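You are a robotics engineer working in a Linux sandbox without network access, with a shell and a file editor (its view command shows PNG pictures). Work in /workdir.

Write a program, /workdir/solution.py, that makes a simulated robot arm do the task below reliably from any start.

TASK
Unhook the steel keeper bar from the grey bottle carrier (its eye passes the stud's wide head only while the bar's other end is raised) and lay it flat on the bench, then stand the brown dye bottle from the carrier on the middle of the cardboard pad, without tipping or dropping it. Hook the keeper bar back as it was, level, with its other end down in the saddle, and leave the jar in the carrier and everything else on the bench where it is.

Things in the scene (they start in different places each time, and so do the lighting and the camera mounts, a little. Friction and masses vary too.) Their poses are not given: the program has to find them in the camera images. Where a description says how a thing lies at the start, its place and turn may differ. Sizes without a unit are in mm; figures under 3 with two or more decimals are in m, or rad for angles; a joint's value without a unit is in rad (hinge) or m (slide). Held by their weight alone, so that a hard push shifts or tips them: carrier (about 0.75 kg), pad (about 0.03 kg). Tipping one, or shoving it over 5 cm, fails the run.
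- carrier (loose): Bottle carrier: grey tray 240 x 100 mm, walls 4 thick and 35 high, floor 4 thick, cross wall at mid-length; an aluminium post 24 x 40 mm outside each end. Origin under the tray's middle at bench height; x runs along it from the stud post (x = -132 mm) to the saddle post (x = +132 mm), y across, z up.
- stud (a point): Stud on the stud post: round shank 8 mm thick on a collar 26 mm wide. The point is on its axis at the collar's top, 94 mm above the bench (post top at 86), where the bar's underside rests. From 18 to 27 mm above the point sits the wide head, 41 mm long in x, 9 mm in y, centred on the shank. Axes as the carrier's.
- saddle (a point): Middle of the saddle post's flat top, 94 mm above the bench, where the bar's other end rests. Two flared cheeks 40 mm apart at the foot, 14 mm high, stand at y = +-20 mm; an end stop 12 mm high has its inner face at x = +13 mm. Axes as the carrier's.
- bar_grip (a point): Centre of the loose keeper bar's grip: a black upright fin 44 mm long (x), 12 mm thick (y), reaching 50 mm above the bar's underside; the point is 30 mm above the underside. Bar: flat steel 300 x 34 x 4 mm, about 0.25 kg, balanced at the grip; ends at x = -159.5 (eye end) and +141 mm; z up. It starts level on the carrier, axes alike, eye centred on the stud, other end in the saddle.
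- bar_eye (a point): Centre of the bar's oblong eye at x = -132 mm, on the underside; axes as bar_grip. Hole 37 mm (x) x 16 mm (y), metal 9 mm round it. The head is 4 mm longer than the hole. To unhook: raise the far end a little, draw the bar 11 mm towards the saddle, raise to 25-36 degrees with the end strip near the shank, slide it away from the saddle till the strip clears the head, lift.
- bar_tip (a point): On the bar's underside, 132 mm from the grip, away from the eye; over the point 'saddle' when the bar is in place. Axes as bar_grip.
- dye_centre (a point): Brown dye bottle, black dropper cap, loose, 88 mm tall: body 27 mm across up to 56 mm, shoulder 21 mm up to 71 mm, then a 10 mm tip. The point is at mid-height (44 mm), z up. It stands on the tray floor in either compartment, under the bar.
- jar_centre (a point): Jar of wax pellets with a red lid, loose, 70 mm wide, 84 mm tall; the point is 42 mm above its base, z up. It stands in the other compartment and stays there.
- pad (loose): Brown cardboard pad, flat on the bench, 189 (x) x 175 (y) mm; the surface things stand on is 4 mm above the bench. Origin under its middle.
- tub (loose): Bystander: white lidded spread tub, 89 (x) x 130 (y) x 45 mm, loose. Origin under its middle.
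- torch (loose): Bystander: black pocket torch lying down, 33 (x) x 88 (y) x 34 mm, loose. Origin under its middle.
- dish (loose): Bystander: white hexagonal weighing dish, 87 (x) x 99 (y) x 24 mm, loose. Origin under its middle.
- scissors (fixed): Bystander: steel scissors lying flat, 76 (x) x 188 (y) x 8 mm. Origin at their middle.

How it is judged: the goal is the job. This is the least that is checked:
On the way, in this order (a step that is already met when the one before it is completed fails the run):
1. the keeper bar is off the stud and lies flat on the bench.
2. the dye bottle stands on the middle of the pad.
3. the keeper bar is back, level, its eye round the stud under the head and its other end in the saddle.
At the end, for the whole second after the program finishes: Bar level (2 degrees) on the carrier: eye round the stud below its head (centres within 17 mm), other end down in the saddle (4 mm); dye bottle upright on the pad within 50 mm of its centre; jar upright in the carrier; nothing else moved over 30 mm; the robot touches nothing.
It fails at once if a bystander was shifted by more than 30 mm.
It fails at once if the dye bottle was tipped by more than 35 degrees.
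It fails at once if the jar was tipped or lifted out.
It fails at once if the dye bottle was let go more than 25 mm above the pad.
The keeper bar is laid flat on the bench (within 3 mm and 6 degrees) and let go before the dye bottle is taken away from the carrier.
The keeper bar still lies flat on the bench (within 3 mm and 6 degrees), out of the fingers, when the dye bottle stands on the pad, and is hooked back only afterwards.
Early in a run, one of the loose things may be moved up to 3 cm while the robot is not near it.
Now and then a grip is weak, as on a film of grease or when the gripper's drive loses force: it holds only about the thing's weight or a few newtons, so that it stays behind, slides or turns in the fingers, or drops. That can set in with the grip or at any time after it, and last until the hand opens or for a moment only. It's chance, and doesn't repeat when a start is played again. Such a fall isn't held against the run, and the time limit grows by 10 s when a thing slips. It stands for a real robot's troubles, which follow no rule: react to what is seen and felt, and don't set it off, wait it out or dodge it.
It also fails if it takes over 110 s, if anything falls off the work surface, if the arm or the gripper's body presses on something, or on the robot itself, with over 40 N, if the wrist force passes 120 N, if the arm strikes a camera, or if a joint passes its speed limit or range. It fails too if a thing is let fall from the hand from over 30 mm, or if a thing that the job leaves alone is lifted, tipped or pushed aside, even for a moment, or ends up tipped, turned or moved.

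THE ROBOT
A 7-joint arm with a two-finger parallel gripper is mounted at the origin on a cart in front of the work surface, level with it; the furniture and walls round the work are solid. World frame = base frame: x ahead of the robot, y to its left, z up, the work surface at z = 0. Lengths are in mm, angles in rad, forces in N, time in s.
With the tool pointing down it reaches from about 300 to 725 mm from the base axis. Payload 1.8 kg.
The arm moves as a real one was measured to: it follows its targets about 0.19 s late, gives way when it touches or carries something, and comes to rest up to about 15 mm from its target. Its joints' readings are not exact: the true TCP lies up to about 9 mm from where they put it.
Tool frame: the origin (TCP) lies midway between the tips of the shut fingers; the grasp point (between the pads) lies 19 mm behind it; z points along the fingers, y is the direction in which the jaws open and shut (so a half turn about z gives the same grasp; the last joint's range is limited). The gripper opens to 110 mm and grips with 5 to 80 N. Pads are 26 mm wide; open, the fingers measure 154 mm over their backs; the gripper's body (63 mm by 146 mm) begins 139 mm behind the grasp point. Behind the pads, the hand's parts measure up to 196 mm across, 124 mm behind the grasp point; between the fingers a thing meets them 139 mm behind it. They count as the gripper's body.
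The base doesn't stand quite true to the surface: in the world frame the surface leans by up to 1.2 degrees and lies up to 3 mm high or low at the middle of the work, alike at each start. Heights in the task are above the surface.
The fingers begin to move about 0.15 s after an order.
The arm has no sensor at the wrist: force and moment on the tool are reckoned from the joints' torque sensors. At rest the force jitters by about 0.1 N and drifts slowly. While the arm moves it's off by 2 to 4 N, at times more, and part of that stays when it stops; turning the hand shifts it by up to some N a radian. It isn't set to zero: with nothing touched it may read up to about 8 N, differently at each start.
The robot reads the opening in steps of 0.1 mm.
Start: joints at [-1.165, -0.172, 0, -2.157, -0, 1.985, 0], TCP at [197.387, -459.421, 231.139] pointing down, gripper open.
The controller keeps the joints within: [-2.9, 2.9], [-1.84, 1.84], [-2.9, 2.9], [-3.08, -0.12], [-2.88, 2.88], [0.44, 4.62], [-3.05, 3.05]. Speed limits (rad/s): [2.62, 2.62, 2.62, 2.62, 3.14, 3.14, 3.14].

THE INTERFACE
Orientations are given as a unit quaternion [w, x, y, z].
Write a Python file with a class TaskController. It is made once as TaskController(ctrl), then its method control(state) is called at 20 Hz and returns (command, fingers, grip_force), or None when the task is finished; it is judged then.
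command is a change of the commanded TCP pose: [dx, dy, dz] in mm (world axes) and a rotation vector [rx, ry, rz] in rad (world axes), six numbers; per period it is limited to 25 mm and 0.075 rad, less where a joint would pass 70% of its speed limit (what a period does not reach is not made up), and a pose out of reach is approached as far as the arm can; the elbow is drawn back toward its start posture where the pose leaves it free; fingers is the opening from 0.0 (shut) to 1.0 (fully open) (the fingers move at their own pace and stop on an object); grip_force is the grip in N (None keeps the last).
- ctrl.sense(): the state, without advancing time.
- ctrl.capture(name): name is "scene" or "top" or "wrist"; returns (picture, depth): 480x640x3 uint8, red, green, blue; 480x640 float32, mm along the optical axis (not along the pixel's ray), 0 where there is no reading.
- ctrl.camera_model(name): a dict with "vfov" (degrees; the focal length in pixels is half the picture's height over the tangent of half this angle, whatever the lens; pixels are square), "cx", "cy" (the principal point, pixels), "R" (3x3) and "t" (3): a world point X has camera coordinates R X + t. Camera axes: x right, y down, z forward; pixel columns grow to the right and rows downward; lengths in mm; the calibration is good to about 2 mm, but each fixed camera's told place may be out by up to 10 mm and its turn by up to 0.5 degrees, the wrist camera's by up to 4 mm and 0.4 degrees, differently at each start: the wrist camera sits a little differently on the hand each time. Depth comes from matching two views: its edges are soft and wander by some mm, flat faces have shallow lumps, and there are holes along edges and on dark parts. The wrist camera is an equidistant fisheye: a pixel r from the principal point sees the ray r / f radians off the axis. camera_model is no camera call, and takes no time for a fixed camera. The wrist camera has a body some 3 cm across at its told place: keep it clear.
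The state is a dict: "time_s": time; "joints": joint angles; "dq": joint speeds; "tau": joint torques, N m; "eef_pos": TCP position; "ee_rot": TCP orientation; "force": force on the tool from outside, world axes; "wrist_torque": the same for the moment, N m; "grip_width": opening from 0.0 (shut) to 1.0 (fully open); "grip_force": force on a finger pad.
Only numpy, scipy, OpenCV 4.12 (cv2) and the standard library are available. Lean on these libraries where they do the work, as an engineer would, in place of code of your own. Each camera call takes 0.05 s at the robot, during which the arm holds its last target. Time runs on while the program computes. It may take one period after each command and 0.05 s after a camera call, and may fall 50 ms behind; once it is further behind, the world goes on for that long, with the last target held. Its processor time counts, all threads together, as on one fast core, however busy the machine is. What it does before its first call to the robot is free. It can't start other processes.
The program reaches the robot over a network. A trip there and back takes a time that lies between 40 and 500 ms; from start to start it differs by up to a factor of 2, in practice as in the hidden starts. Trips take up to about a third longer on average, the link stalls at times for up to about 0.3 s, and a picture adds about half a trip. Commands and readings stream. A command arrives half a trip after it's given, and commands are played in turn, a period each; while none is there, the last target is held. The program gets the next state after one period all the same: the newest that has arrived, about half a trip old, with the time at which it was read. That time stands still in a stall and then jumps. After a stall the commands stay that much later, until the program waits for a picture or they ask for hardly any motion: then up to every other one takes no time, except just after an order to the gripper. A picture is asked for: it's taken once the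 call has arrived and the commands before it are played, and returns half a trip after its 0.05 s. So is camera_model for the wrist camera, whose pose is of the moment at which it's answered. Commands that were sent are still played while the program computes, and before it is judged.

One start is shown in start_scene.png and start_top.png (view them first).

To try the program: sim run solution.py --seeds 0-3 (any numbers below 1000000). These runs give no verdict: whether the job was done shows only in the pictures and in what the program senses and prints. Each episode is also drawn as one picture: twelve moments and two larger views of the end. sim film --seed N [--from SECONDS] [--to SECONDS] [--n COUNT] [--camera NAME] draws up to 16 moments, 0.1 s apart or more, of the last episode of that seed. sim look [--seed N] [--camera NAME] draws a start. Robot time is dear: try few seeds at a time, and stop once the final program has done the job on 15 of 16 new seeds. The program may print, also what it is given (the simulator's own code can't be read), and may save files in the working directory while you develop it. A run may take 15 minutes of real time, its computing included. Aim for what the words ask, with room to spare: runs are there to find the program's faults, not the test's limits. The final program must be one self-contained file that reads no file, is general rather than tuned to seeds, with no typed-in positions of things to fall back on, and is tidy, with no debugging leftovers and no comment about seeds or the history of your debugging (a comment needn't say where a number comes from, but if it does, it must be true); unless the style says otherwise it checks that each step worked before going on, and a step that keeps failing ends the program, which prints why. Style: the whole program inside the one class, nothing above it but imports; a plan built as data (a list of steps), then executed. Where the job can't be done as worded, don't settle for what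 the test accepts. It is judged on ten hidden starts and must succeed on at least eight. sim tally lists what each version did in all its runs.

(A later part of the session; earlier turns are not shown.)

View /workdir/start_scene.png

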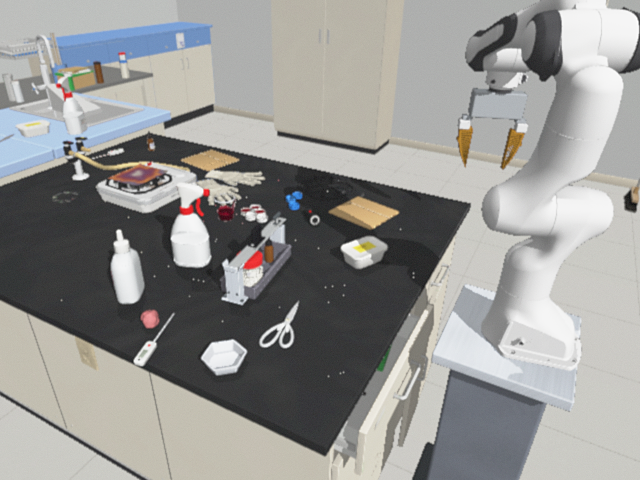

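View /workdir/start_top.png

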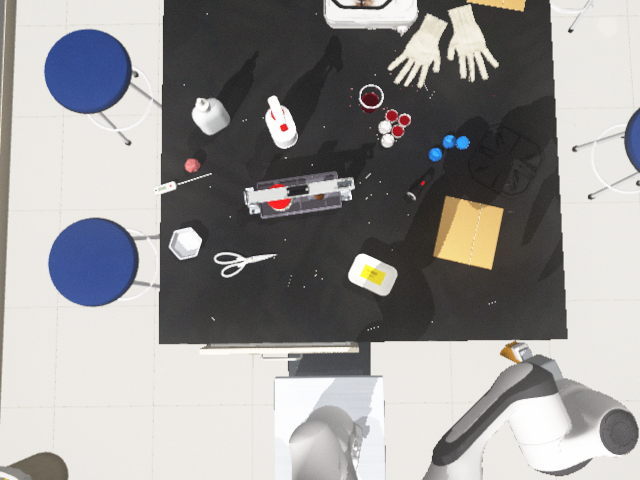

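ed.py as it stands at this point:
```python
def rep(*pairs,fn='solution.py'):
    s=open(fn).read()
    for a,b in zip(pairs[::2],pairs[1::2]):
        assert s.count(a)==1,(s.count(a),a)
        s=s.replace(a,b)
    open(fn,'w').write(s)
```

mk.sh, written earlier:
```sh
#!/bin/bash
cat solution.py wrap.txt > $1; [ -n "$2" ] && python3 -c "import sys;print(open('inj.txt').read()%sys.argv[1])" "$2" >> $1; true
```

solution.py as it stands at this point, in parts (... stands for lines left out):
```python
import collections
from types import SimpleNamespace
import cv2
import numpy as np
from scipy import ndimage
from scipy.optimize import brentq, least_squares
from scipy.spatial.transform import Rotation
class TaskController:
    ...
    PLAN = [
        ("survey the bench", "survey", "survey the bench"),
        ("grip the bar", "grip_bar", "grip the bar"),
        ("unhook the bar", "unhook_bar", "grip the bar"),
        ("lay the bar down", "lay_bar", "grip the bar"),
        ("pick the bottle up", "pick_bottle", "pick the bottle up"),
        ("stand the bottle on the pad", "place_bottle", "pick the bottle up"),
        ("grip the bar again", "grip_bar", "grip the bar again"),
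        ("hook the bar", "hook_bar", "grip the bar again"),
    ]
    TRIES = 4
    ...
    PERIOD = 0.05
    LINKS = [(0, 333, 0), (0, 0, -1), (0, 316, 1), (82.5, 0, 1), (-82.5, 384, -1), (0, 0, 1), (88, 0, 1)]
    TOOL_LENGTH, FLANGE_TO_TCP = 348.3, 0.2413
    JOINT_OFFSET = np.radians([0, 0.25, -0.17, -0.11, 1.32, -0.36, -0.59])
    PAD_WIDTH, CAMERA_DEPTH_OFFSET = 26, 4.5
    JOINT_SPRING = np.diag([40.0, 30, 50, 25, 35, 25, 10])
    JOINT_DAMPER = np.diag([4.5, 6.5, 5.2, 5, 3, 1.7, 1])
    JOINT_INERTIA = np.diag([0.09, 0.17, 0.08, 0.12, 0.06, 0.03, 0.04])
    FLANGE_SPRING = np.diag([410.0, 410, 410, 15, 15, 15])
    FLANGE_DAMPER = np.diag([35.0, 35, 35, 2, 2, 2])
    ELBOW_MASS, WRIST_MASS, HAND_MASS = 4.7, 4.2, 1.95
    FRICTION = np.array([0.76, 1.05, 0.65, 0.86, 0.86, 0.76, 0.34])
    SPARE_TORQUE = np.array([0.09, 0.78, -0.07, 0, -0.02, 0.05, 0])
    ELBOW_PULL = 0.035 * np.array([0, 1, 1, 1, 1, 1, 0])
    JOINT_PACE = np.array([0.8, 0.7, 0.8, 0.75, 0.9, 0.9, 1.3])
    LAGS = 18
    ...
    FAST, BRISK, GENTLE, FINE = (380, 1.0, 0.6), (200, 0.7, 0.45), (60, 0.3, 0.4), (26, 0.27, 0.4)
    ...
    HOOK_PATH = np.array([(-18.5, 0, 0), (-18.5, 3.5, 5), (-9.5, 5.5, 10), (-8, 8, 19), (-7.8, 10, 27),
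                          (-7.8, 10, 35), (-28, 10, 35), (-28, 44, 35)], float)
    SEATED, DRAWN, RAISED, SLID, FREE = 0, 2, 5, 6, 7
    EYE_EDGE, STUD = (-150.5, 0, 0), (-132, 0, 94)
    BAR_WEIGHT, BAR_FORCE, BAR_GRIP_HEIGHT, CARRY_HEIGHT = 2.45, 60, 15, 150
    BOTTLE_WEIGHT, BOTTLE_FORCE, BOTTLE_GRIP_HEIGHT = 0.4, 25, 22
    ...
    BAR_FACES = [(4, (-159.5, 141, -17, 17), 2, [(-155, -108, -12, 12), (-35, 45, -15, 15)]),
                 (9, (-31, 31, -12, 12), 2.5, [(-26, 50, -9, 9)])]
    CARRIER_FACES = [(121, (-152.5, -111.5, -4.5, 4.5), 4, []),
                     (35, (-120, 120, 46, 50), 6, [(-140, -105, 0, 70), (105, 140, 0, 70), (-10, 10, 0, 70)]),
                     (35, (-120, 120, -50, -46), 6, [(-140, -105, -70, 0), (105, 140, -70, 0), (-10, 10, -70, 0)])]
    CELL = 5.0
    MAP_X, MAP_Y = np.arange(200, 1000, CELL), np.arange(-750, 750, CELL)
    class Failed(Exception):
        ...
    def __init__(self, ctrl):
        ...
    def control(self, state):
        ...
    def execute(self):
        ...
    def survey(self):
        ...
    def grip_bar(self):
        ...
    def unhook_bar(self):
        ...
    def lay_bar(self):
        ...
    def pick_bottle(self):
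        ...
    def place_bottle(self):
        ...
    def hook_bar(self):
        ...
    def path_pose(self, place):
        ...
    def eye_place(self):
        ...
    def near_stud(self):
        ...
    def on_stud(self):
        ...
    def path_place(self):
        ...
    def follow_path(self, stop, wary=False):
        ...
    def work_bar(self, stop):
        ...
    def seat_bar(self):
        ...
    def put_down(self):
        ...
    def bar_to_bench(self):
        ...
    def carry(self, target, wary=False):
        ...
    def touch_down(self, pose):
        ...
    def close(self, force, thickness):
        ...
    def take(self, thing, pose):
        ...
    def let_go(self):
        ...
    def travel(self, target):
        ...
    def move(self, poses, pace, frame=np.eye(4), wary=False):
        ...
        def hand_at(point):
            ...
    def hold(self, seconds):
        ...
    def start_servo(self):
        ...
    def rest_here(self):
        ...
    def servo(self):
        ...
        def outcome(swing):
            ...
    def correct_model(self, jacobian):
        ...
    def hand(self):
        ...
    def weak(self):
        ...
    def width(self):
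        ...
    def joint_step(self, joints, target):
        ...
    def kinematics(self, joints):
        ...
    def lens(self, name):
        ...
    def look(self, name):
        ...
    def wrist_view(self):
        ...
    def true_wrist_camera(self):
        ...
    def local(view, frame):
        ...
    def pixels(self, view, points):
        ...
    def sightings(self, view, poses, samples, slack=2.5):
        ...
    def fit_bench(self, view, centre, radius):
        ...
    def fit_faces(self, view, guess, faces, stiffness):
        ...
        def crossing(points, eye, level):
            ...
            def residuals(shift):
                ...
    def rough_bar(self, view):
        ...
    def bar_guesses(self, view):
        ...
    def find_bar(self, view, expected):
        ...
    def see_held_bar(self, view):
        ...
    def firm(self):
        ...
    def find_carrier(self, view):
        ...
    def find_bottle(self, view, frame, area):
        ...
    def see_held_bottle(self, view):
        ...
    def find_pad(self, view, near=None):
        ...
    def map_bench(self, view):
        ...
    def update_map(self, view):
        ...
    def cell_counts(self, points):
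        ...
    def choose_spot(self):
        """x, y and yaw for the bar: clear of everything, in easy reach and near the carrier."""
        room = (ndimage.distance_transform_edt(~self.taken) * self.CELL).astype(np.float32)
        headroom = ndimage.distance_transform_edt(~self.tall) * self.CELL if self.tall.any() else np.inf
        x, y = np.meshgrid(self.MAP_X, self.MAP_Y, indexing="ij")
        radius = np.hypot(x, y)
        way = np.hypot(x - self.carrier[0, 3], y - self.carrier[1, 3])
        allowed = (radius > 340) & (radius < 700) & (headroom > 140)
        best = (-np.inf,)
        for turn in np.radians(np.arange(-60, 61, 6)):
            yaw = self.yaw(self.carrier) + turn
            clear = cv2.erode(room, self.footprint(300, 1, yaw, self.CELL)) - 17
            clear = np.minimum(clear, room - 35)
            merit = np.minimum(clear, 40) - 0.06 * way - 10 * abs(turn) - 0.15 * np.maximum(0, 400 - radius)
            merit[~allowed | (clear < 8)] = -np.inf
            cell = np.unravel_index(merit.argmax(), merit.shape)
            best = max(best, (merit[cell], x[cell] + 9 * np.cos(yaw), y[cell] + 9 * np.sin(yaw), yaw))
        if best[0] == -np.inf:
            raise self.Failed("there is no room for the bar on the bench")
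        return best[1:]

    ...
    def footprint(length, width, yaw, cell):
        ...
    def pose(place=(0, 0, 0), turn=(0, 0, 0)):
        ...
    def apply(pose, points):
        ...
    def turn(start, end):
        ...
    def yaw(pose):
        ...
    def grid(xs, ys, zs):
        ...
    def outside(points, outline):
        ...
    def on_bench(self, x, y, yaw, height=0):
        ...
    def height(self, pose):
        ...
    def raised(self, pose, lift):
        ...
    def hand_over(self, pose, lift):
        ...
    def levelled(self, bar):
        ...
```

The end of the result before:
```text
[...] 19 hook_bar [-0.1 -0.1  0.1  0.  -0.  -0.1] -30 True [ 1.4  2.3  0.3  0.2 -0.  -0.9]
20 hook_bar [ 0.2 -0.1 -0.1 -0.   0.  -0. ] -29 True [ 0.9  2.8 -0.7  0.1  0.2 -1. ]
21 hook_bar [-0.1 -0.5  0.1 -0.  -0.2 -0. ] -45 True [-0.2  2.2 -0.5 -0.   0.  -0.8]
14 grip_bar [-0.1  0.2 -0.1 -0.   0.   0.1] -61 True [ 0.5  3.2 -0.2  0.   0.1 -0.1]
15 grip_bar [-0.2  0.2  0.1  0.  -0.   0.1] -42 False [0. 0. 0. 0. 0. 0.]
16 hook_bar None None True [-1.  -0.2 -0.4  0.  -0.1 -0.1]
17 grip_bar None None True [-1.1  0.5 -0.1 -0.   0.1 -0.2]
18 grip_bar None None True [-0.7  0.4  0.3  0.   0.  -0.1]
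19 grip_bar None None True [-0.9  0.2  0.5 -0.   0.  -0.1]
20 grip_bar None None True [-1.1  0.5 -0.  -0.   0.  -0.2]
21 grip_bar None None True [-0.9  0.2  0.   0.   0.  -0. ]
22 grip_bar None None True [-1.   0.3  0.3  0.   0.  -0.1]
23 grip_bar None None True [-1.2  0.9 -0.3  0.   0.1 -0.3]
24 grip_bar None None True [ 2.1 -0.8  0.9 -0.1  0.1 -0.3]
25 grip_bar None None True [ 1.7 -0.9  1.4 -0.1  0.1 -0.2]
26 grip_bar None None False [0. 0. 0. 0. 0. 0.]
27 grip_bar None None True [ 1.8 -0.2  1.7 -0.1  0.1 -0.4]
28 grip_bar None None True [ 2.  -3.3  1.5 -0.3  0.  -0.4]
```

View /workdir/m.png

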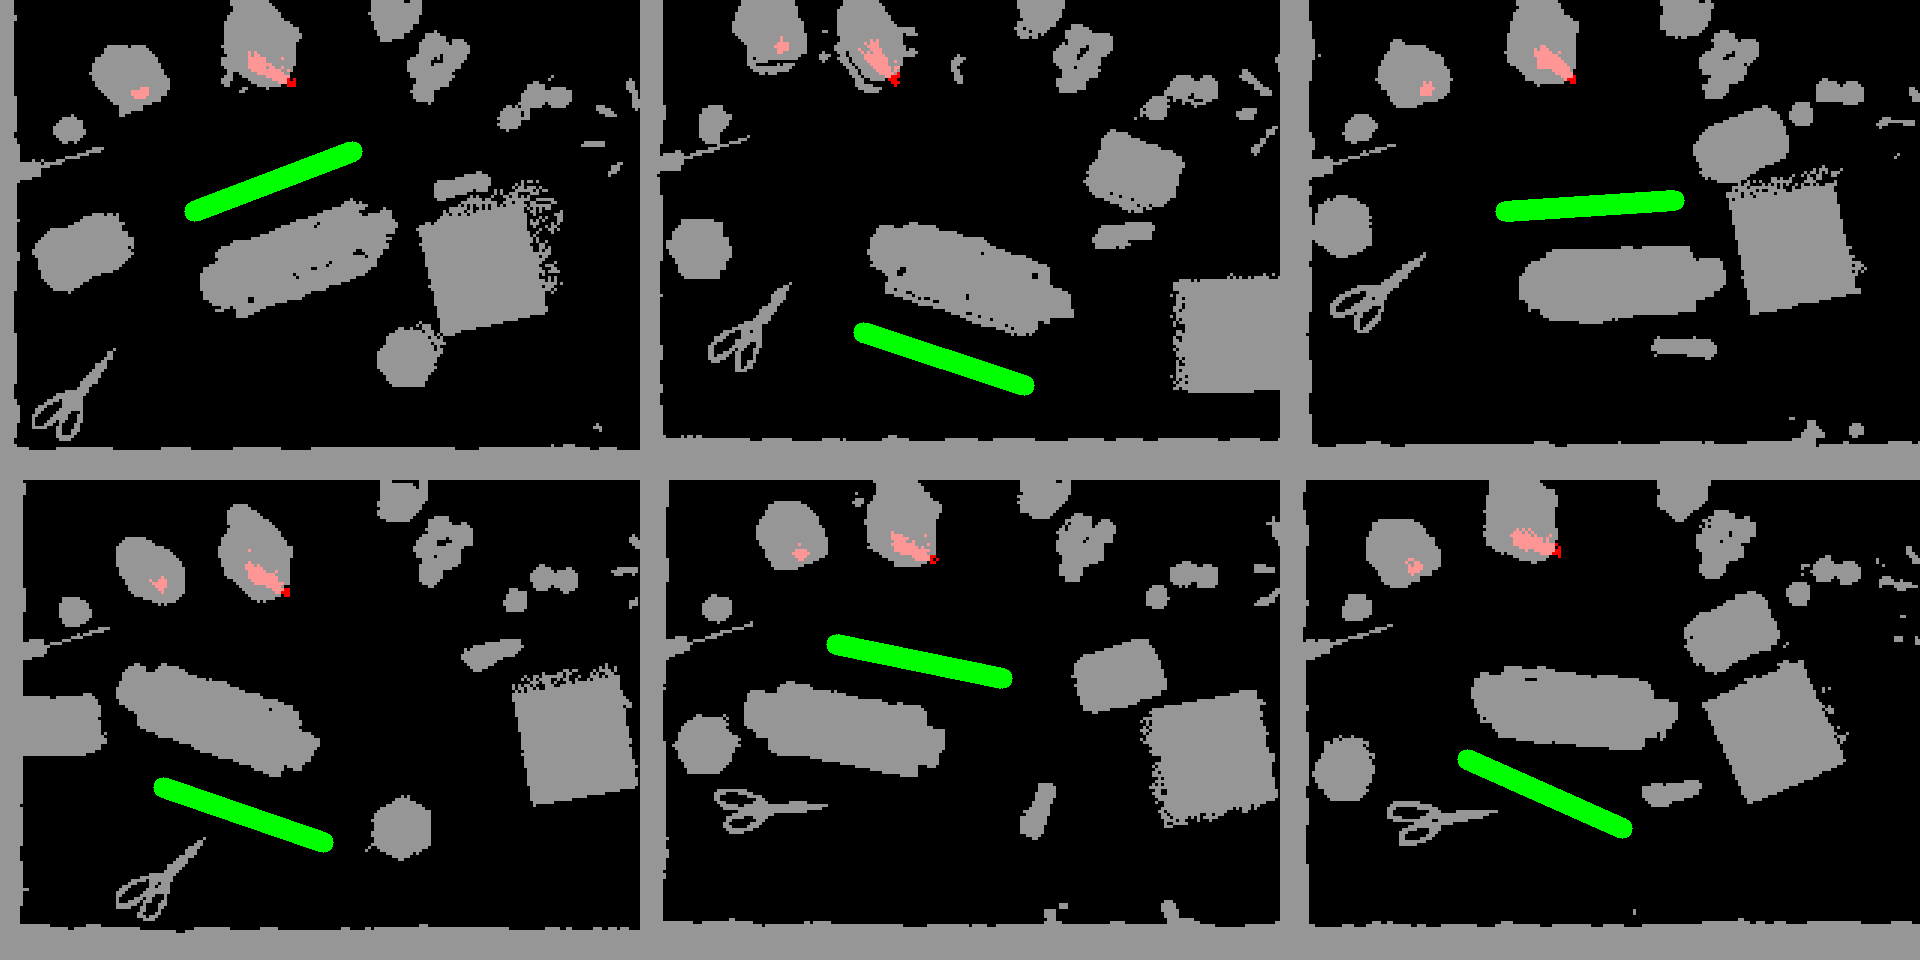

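```bash
cd /workdir; python3 - <<'E'
from ed import rep
rep("""        allowed = (radius > 340) & (radius < 700) & (headroom > 140)
""","""        allowed = (radius > 340) & (radius < 700) & (headroom > 140)
        cost = 0.06 * way + 0.15 * np.maximum(0, 400 - radius) + 0.2 * np.maximum(0, 190 - headroom)
""","np.minimum(clear, 40) - 0.06 * way - 10 * abs(turn) - 0.15 * np.maximum(0, 400 - radius)","np.minimum(clear, 40) - cost - 10 * abs(turn)")
E
./mk.sh dev.py; sim run dev.py --seeds 8-11 | grep -v "held d"; ./mk.sh dev1.py "('hook_bar','s.on_stud() and 22<s.eye_place()[1]<40 and s.height(s.goal)<185',14,15)"; sim run dev1.py --seeds 12 | sed -n '/hook_bar/,$p' | tail -n 32
```

```text
seed 8: ran (57.61 s, 1.68 s of it while the program computed)
  peaks (forces smoothed over 0.04 s; joint_speed as a share of its limit): {'wrist_N': 5.31, 'joint_speed': 0.33}
  printed:
    0.0 == survey
    0.3 pad [ 471. -394.]
    1.0 == grip_bar
    4.2 stud d [-1.6, 0.5, 0.6, 0.9, 0.0, -0.2] eye [-16.9, -0.6, -0.6] -0.0 True
    6.8 stud d [1.6, 0.1, 0.3, -0.0, -0.0, 0.2] eye [-18.6, 0.6, -0.4] -0.1 True
    6.8 == unhook_bar
    8.6 stud d [-0.2, -0.1, -0.0, 0.0, 0.0, 0.1] eye [-9.7, -0.4, 5.4] 9.8 True
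    11.3 stud d [-0.4, 0.2, -0.1, 0.1, -0.1, 0.1] eye [-6.7, 0.2, 10.4] 34.9 True
    14.5 stud d [-0.5, 0.2, 0.1, -0.0, -0.0, -0.1] eye [-27.5, -0.2, 43.2] 35.0 True
    14.5 == lay_bar
    15.0 spot [465.36   7.71   2.11] clear 36
    21.5 == pick_bottle
    23.6 bottle at [-6.9 -4. ]
    27.6 bottle d [-0.0, -0.0, 0.0, -0.0, -0.0, -0.0] -0.9037552
    27.6 == place_bottle
    32.5 bottle d [-0.0, -0.0, 0.0, -0.0, -0.0, -0.0] -0.86418915
    32.5 pad [ 491. -389.]
    36.2 bottle at [-1.7  0.8]
    36.2 == grip_bar
    41.6 == hook_bar
    44.7 stud d [0.1, 0.2, 0.0, 0.0, -0.1, 0.0] eye [-27.8, 1.2, 43.1] 34.8 True
    47.2 stud d [-0.1, -0.3, 0.2, -0.0, 0.1, 0.0] eye [-27.8, 0.3, 10.2] 35.2 True
    49.0 stud d [1.1, -0.1, -0.2, -0.0, -0.1, 0.0] eye [-8.4, -0.0, 10.5] 34.9 True
    51.8 stud d [-0.2, -0.1, -0.0, -0.1, 0.1, -0.1] eye [-9.2, -0.0, 5.9] 9.9 True
    56.0 stud d [-0.7, -0.3, -0.3, -0.0, -0.0, 0.2] eye [-17.8, 0.4, 0.3] -0.0 True
    Done: the bottle is on the pad and the bar is hooked back.
    d/r219360141.pk
seed 9: ran (57.78 s, 1.69 s of it while the program computed)
  peaks (forces smoothed over 0.04 s; joint_speed as a share of its limit): {'wrist_N': 4.03, 'joint_speed': 0.32}
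  printed:
    0.0 == survey
    0.3 pad [ 505. -461.]
    1.0 == grip_bar
    4.2 stud d [-0.1, 0.4, 0.6, -0.7, 0.1, -0.4] eye [-18.4, -0.5, -0.7] 0.1 True
    6.7 stud d [0.8, -0.0, 0.1, -0.0, -0.0, 0.7] eye [-19.0, 0.3, -0.4] -0.0 True
    6.7 == unhook_bar
    8.5 stud d [-0.5, -0.1, -0.1, -0.0, 0.0, -0.1] eye [-9.2, -0.5, 5.8] 9.9 True
    11.2 stud d [-1.2, -0.2, -0.3, 0.0, -0.0, 0.1] eye [-6.1, -0.1, 10.6] 35.2 True
    14.5 stud d [0.2, 0.3, 0.0, -0.0, 0.1, -0.2] eye [-28.2, -0.2, 44.2] 35.0 True
    14.5 == lay_bar
    15.0 spot [442.12 103.53   1.9 ] clear 40
    21.1 == pick_bottle
    23.2 bottle at [-10.1   4. ]
    27.0 bottle d [0.0, -0.0, 0.0, 0.0, 0.0, -0.0] -1.9120026
    27.0 == place_bottle
    32.5 bottle d [0.0, -0.0, 0.0, 0.0, 0.0, -0.0] -1.8717346
    32.5 pad [ 518. -464.]
    36.2 bottle at [-1.5  0.9]
    36.2 == grip_bar
    42.1 == hook_bar
    44.9 stud d [1.0, -0.1, 0.1, -0.0, -0.1, 0.1] eye [-28.3, 0.6, 43.9] 34.8 True
    47.3 stud d [-1.6, 0.2, -0.1, 0.0, 0.1, 0.0] eye [-26.4, -0.0, 9.9] 35.1 True
    49.2 stud d [1.0, -0.0, 0.2, -0.0, -0.1, -0.0] eye [-8.3, -0.2, 9.7] 35.0 True
    51.9 stud d [0.4, -0.2, 0.1, -0.0, 0.1, 0.0] eye [-9.9, 0.2, 5.9] 9.8 True
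    56.2 stud d [-0.2, 0.2, 0.4, -0.0, -0.0, -0.2] eye [-18.3, -0.3, -0.4] -0.0 True
    Done: the bottle is on the pad and the bar is hooked back.
    d/r219357140.pk
seed 10: ran (56.92 s, 1.88 s of it while the program computed)
  peaks (forces smoothed over 0.04 s; joint_speed as a share of its limit): {'wrist_N': 5.28, 'joint_speed': 0.4}
  printed:
    0.0 == survey
    0.3 pad [ 538. -436.]
    0.8 == grip_bar
    4.0 stud d [-0.7, 0.2, 0.5, 0.1, 0.0, -0.1] eye [-17.8, -0.2, -0.5] 0.0 True
    6.9 stud d [1.0, 0.5, 0.1, -0.0, 0.0, 0.1] eye [-19.1, 0.9, -0.1] -0.1 True
    6.9 == unhook_bar
    8.6 stud d [-0.1, 0.1, 0.1, -0.0, -0.0, -0.0] eye [-8.6, -0.7, 5.1] 10.1 True
    11.3 stud d [0.5, -0.1, 0.8, 0.1, -0.0, -0.1] eye [-7.4, -0.2, 9.0] 35.2 True
    14.5 stud d [-0.5, -0.2, 0.1, -0.0, 0.0, -0.1] eye [-27.5, 0.2, 43.8] 35.1 True
    14.5 == lay_bar
    14.9 spot [392.53  93.64   1.29] clear 37
    20.9 == pick_bottle
    23.3 bottle at [-3.2  7. ]
    27.0 bottle d [0.0, 0.0, 0.0, 0.0, 0.0, 0.0] 0.040512085
    27.0 == place_bottle
    31.8 bottle d [0.0, 0.0, 0.0, 0.0, 0.0, 0.0] 0.23129272
    31.8 pad [ 548. -466.]
    35.8 bottle at [-2.   0.4]
    35.8 == grip_bar
    41.5 == hook_bar
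    44.3 stud d [1.2, -0.2, -0.3, 0.0, 0.0, 0.2] eye [-28.0, 0.6, 44.7] 35.0 True
    46.6 stud d [-1.9, 0.3, -0.0, -0.0, -0.0, -0.2] eye [-25.9, -0.3, 10.1] 35.0 True
    48.5 stud d [1.0, 0.0, 0.2, 0.0, -0.0, 0.0] eye [-8.8, -0.0, 9.6] 35.0 True
    51.1 stud d [-0.5, -0.2, -0.8, -0.1, 0.1, 0.2] eye [-9.1, -0.2, 6.9] 9.9 True
    55.3 stud d [-1.1, 0.1, 0.2, 0.0, -0.0, -0.0] eye [-17.4, -0.1, -0.2] -0.0 True
    Done: the bottle is on the pad and the bar is hooked back.
    d/r219345614.pk
seed 11: ran (52.84 s, 1.66 s of it while the program computed)
  peaks (forces smoothed over 0.04 s; joint_speed as a share of its limit): {'wrist_N': 5.96, 'joint_speed': 0.43}
  printed:
    0.0 == survey
    0.2 pad [ 393. -300.]
    0.7 == grip_bar
    3.2 stud d [-0.4, 0.7, 0.4, 0.9, -0.0, -0.0] eye [-18.1, -0.7, -0.3] -0.0 True
    6.0 stud d [0.5, -0.6, -0.1, -0.0, 0.0, 0.1] eye [-18.2, 1.1, -0.0] -0.1 True
    6.0 == unhook_bar
    7.7 stud d [0.3, 0.0, 0.2, 0.0, -0.0, -0.0] eye [-9.4, -0.3, 5.1] 9.9 True
    10.3 stud d [0.4, -0.1, 0.5, -0.0, -0.0, 0.0] eye [-8.1, 0.3, 9.0] 34.9 True
    13.4 stud d [-0.8, 0.3, -0.0, 0.0, 0.0, -0.1] eye [-27.4, -0.3, 43.6] 35.0 True
    13.4 == lay_bar
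    13.7 spot [389.99 152.49   0.98] clear 38
    19.9 == pick_bottle
    22.0 bottle at [12.9  1.3]
    25.5 bottle d [-0.0, -0.0, 0.0, 0.0, 0.0, -0.0] -0.8691025
    25.5 == place_bottle
    29.0 bottle d [-0.0, -0.0, 0.0, 0.0, 0.0, -0.0] -0.6429062
    29.0 pad [ 398. -275.]
    32.5 bottle at [-1.5  1.9]
    32.5 == grip_bar
    37.4 == hook_bar
    40.5 stud d [1.5, -0.1, -0.1, 0.0, 0.0, 0.0] eye [-28.5, 0.3, 44.3] 34.8 True
    42.9 stud d [-2.1, -0.1, -0.1, -0.0, -0.0, 0.2] eye [-25.8, 0.3, 10.7] 35.0 True
    44.5 stud d [1.1, -0.0, 0.1, -0.0, 0.0, -0.1] eye [-9.0, -0.2, 10.1] 35.1 True
    47.3 stud d [-0.2, -0.3, -0.3, -0.0, 0.0, -0.0] eye [-8.8, 0.0, 6.1] 10.0 True
    51.3 stud d [-0.2, 0.5, 0.0, 0.0, 0.0, -0.0] eye [-18.3, -0.5, -0.0] 0.0 True
    Done: the bottle is on the pad and the bar is hooked back.
    d/r219351539.pk
seed 8 drawn, picture: /workdir/pics/film_18_8.png
seed 9 drawn, picture: /workdir/pics/film_18_9.png
seed 10 drawn, picture: /workdir/pics/film_18_10.png
seed 11 drawn, picture: /workdir/pics/film_18_11.png
4 run
    18.2 held d [0.0, -0.4, -0.1, 0.0, -0.0, -0.3] abs [-0.3, 0.2, -14.8, -0.1, 0.2, -0.0] 0
    21.5 == pick_bottle
    23.6 bottle at [13.7  5.3]
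    27.1 bottle d [-0.0, 0.0, -0.0, -0.0, 0.0, 0.0] -0.89810944
    27.1 == place_bottle
    32.5 bottle d [-0.0, 0.0, -0.0, -0.0, 0.0, 0.0] -0.5897522
    32.5 pad [ 577. -400.]
    36.0 bottle at [-0.7 -0.6]
    36.0 == grip_bar
    41.0 held d [0.9, 0.4, -0.1, 0.0, 0.0, -0.0] abs [0.9, 0.3, -15.6, -0.0, 0.1, -0.0] 0
    41.0 == hook_bar
    44.0 held d [-0.2, 0.2, 0.1, -0.0, -0.0, 0.1] abs [0.7, 0.5, -15.5, -0.0, 0.1, 0.1] 0
    44.0 stud d [0.1, 0.0, -0.4, 0.0, 0.0, -0.1] eye [-29.1, -0.0, 42.2] 34.9 True
    46.3 held d [0.2, -0.1, -0.0, -0.0, 0.0, -0.1] abs [0.9, 0.4, -15.6, -0.0, 0.1, 0.0] 0
    46.3 stud d [-0.0, 0.2, -0.0, -0.0, 0.0, -0.1] eye [-27.8, -0.3, 10.5] 35.0 True
    48.2 held d [-0.1, 0.2, 0.0, 0.0, -0.0, 0.1] abs [0.8, 0.5, -15.5, -0.0, 0.1, 0.1] 0
    48.2 stud d [0.5, 0.1, 0.1, -0.0, 0.0, 0.1] eye [-7.9, -0.2, 9.9] 35.1 True
    49.0 INJECT
    49.4 WEAK 4.0 11.8
    50.4 held d [-22.4, 2.2, -55.0, 0.4, 18.1, -0.1] abs [-21.6, 2.7, -70.5, 0.3, 18.1, -0.0] 1
    50.4 stud d [0.7, 0.2, -0.3, -0.1, 0.1, 0.1] eye [-19.3, 0.5, -0.1] -0.2 True
    50.4 s: could not hook the bar: the bar dropped out of the fingers
    50.4 strong 0.0 0.4
    51.8 == grip_bar
    55.8 held d [0.1, 0.0, -0.5, -0.0, 0.0, -0.0] abs [1.2, 0.2, -15.4, -0.0, -0.0, -0.0] 1
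    55.8 stud d [0.8, -0.2, 0.7, -0.1, -0.1, 0.3] eye [-19.3, 0.2, -0.2] -0.0 True
    55.8 == hook_bar
    58.9 stud d [0.3, -0.5, 0.7, -0.0, 0.1, -0.1] eye [-18.8, 0.4, -0.7] 0.1 True
    Done: the bottle is on the pad and the bar is hooked back.
    d/r219465824.pk
seed 12 drawn, picture: /workdir/pics/film_19_12.png
1 run
```

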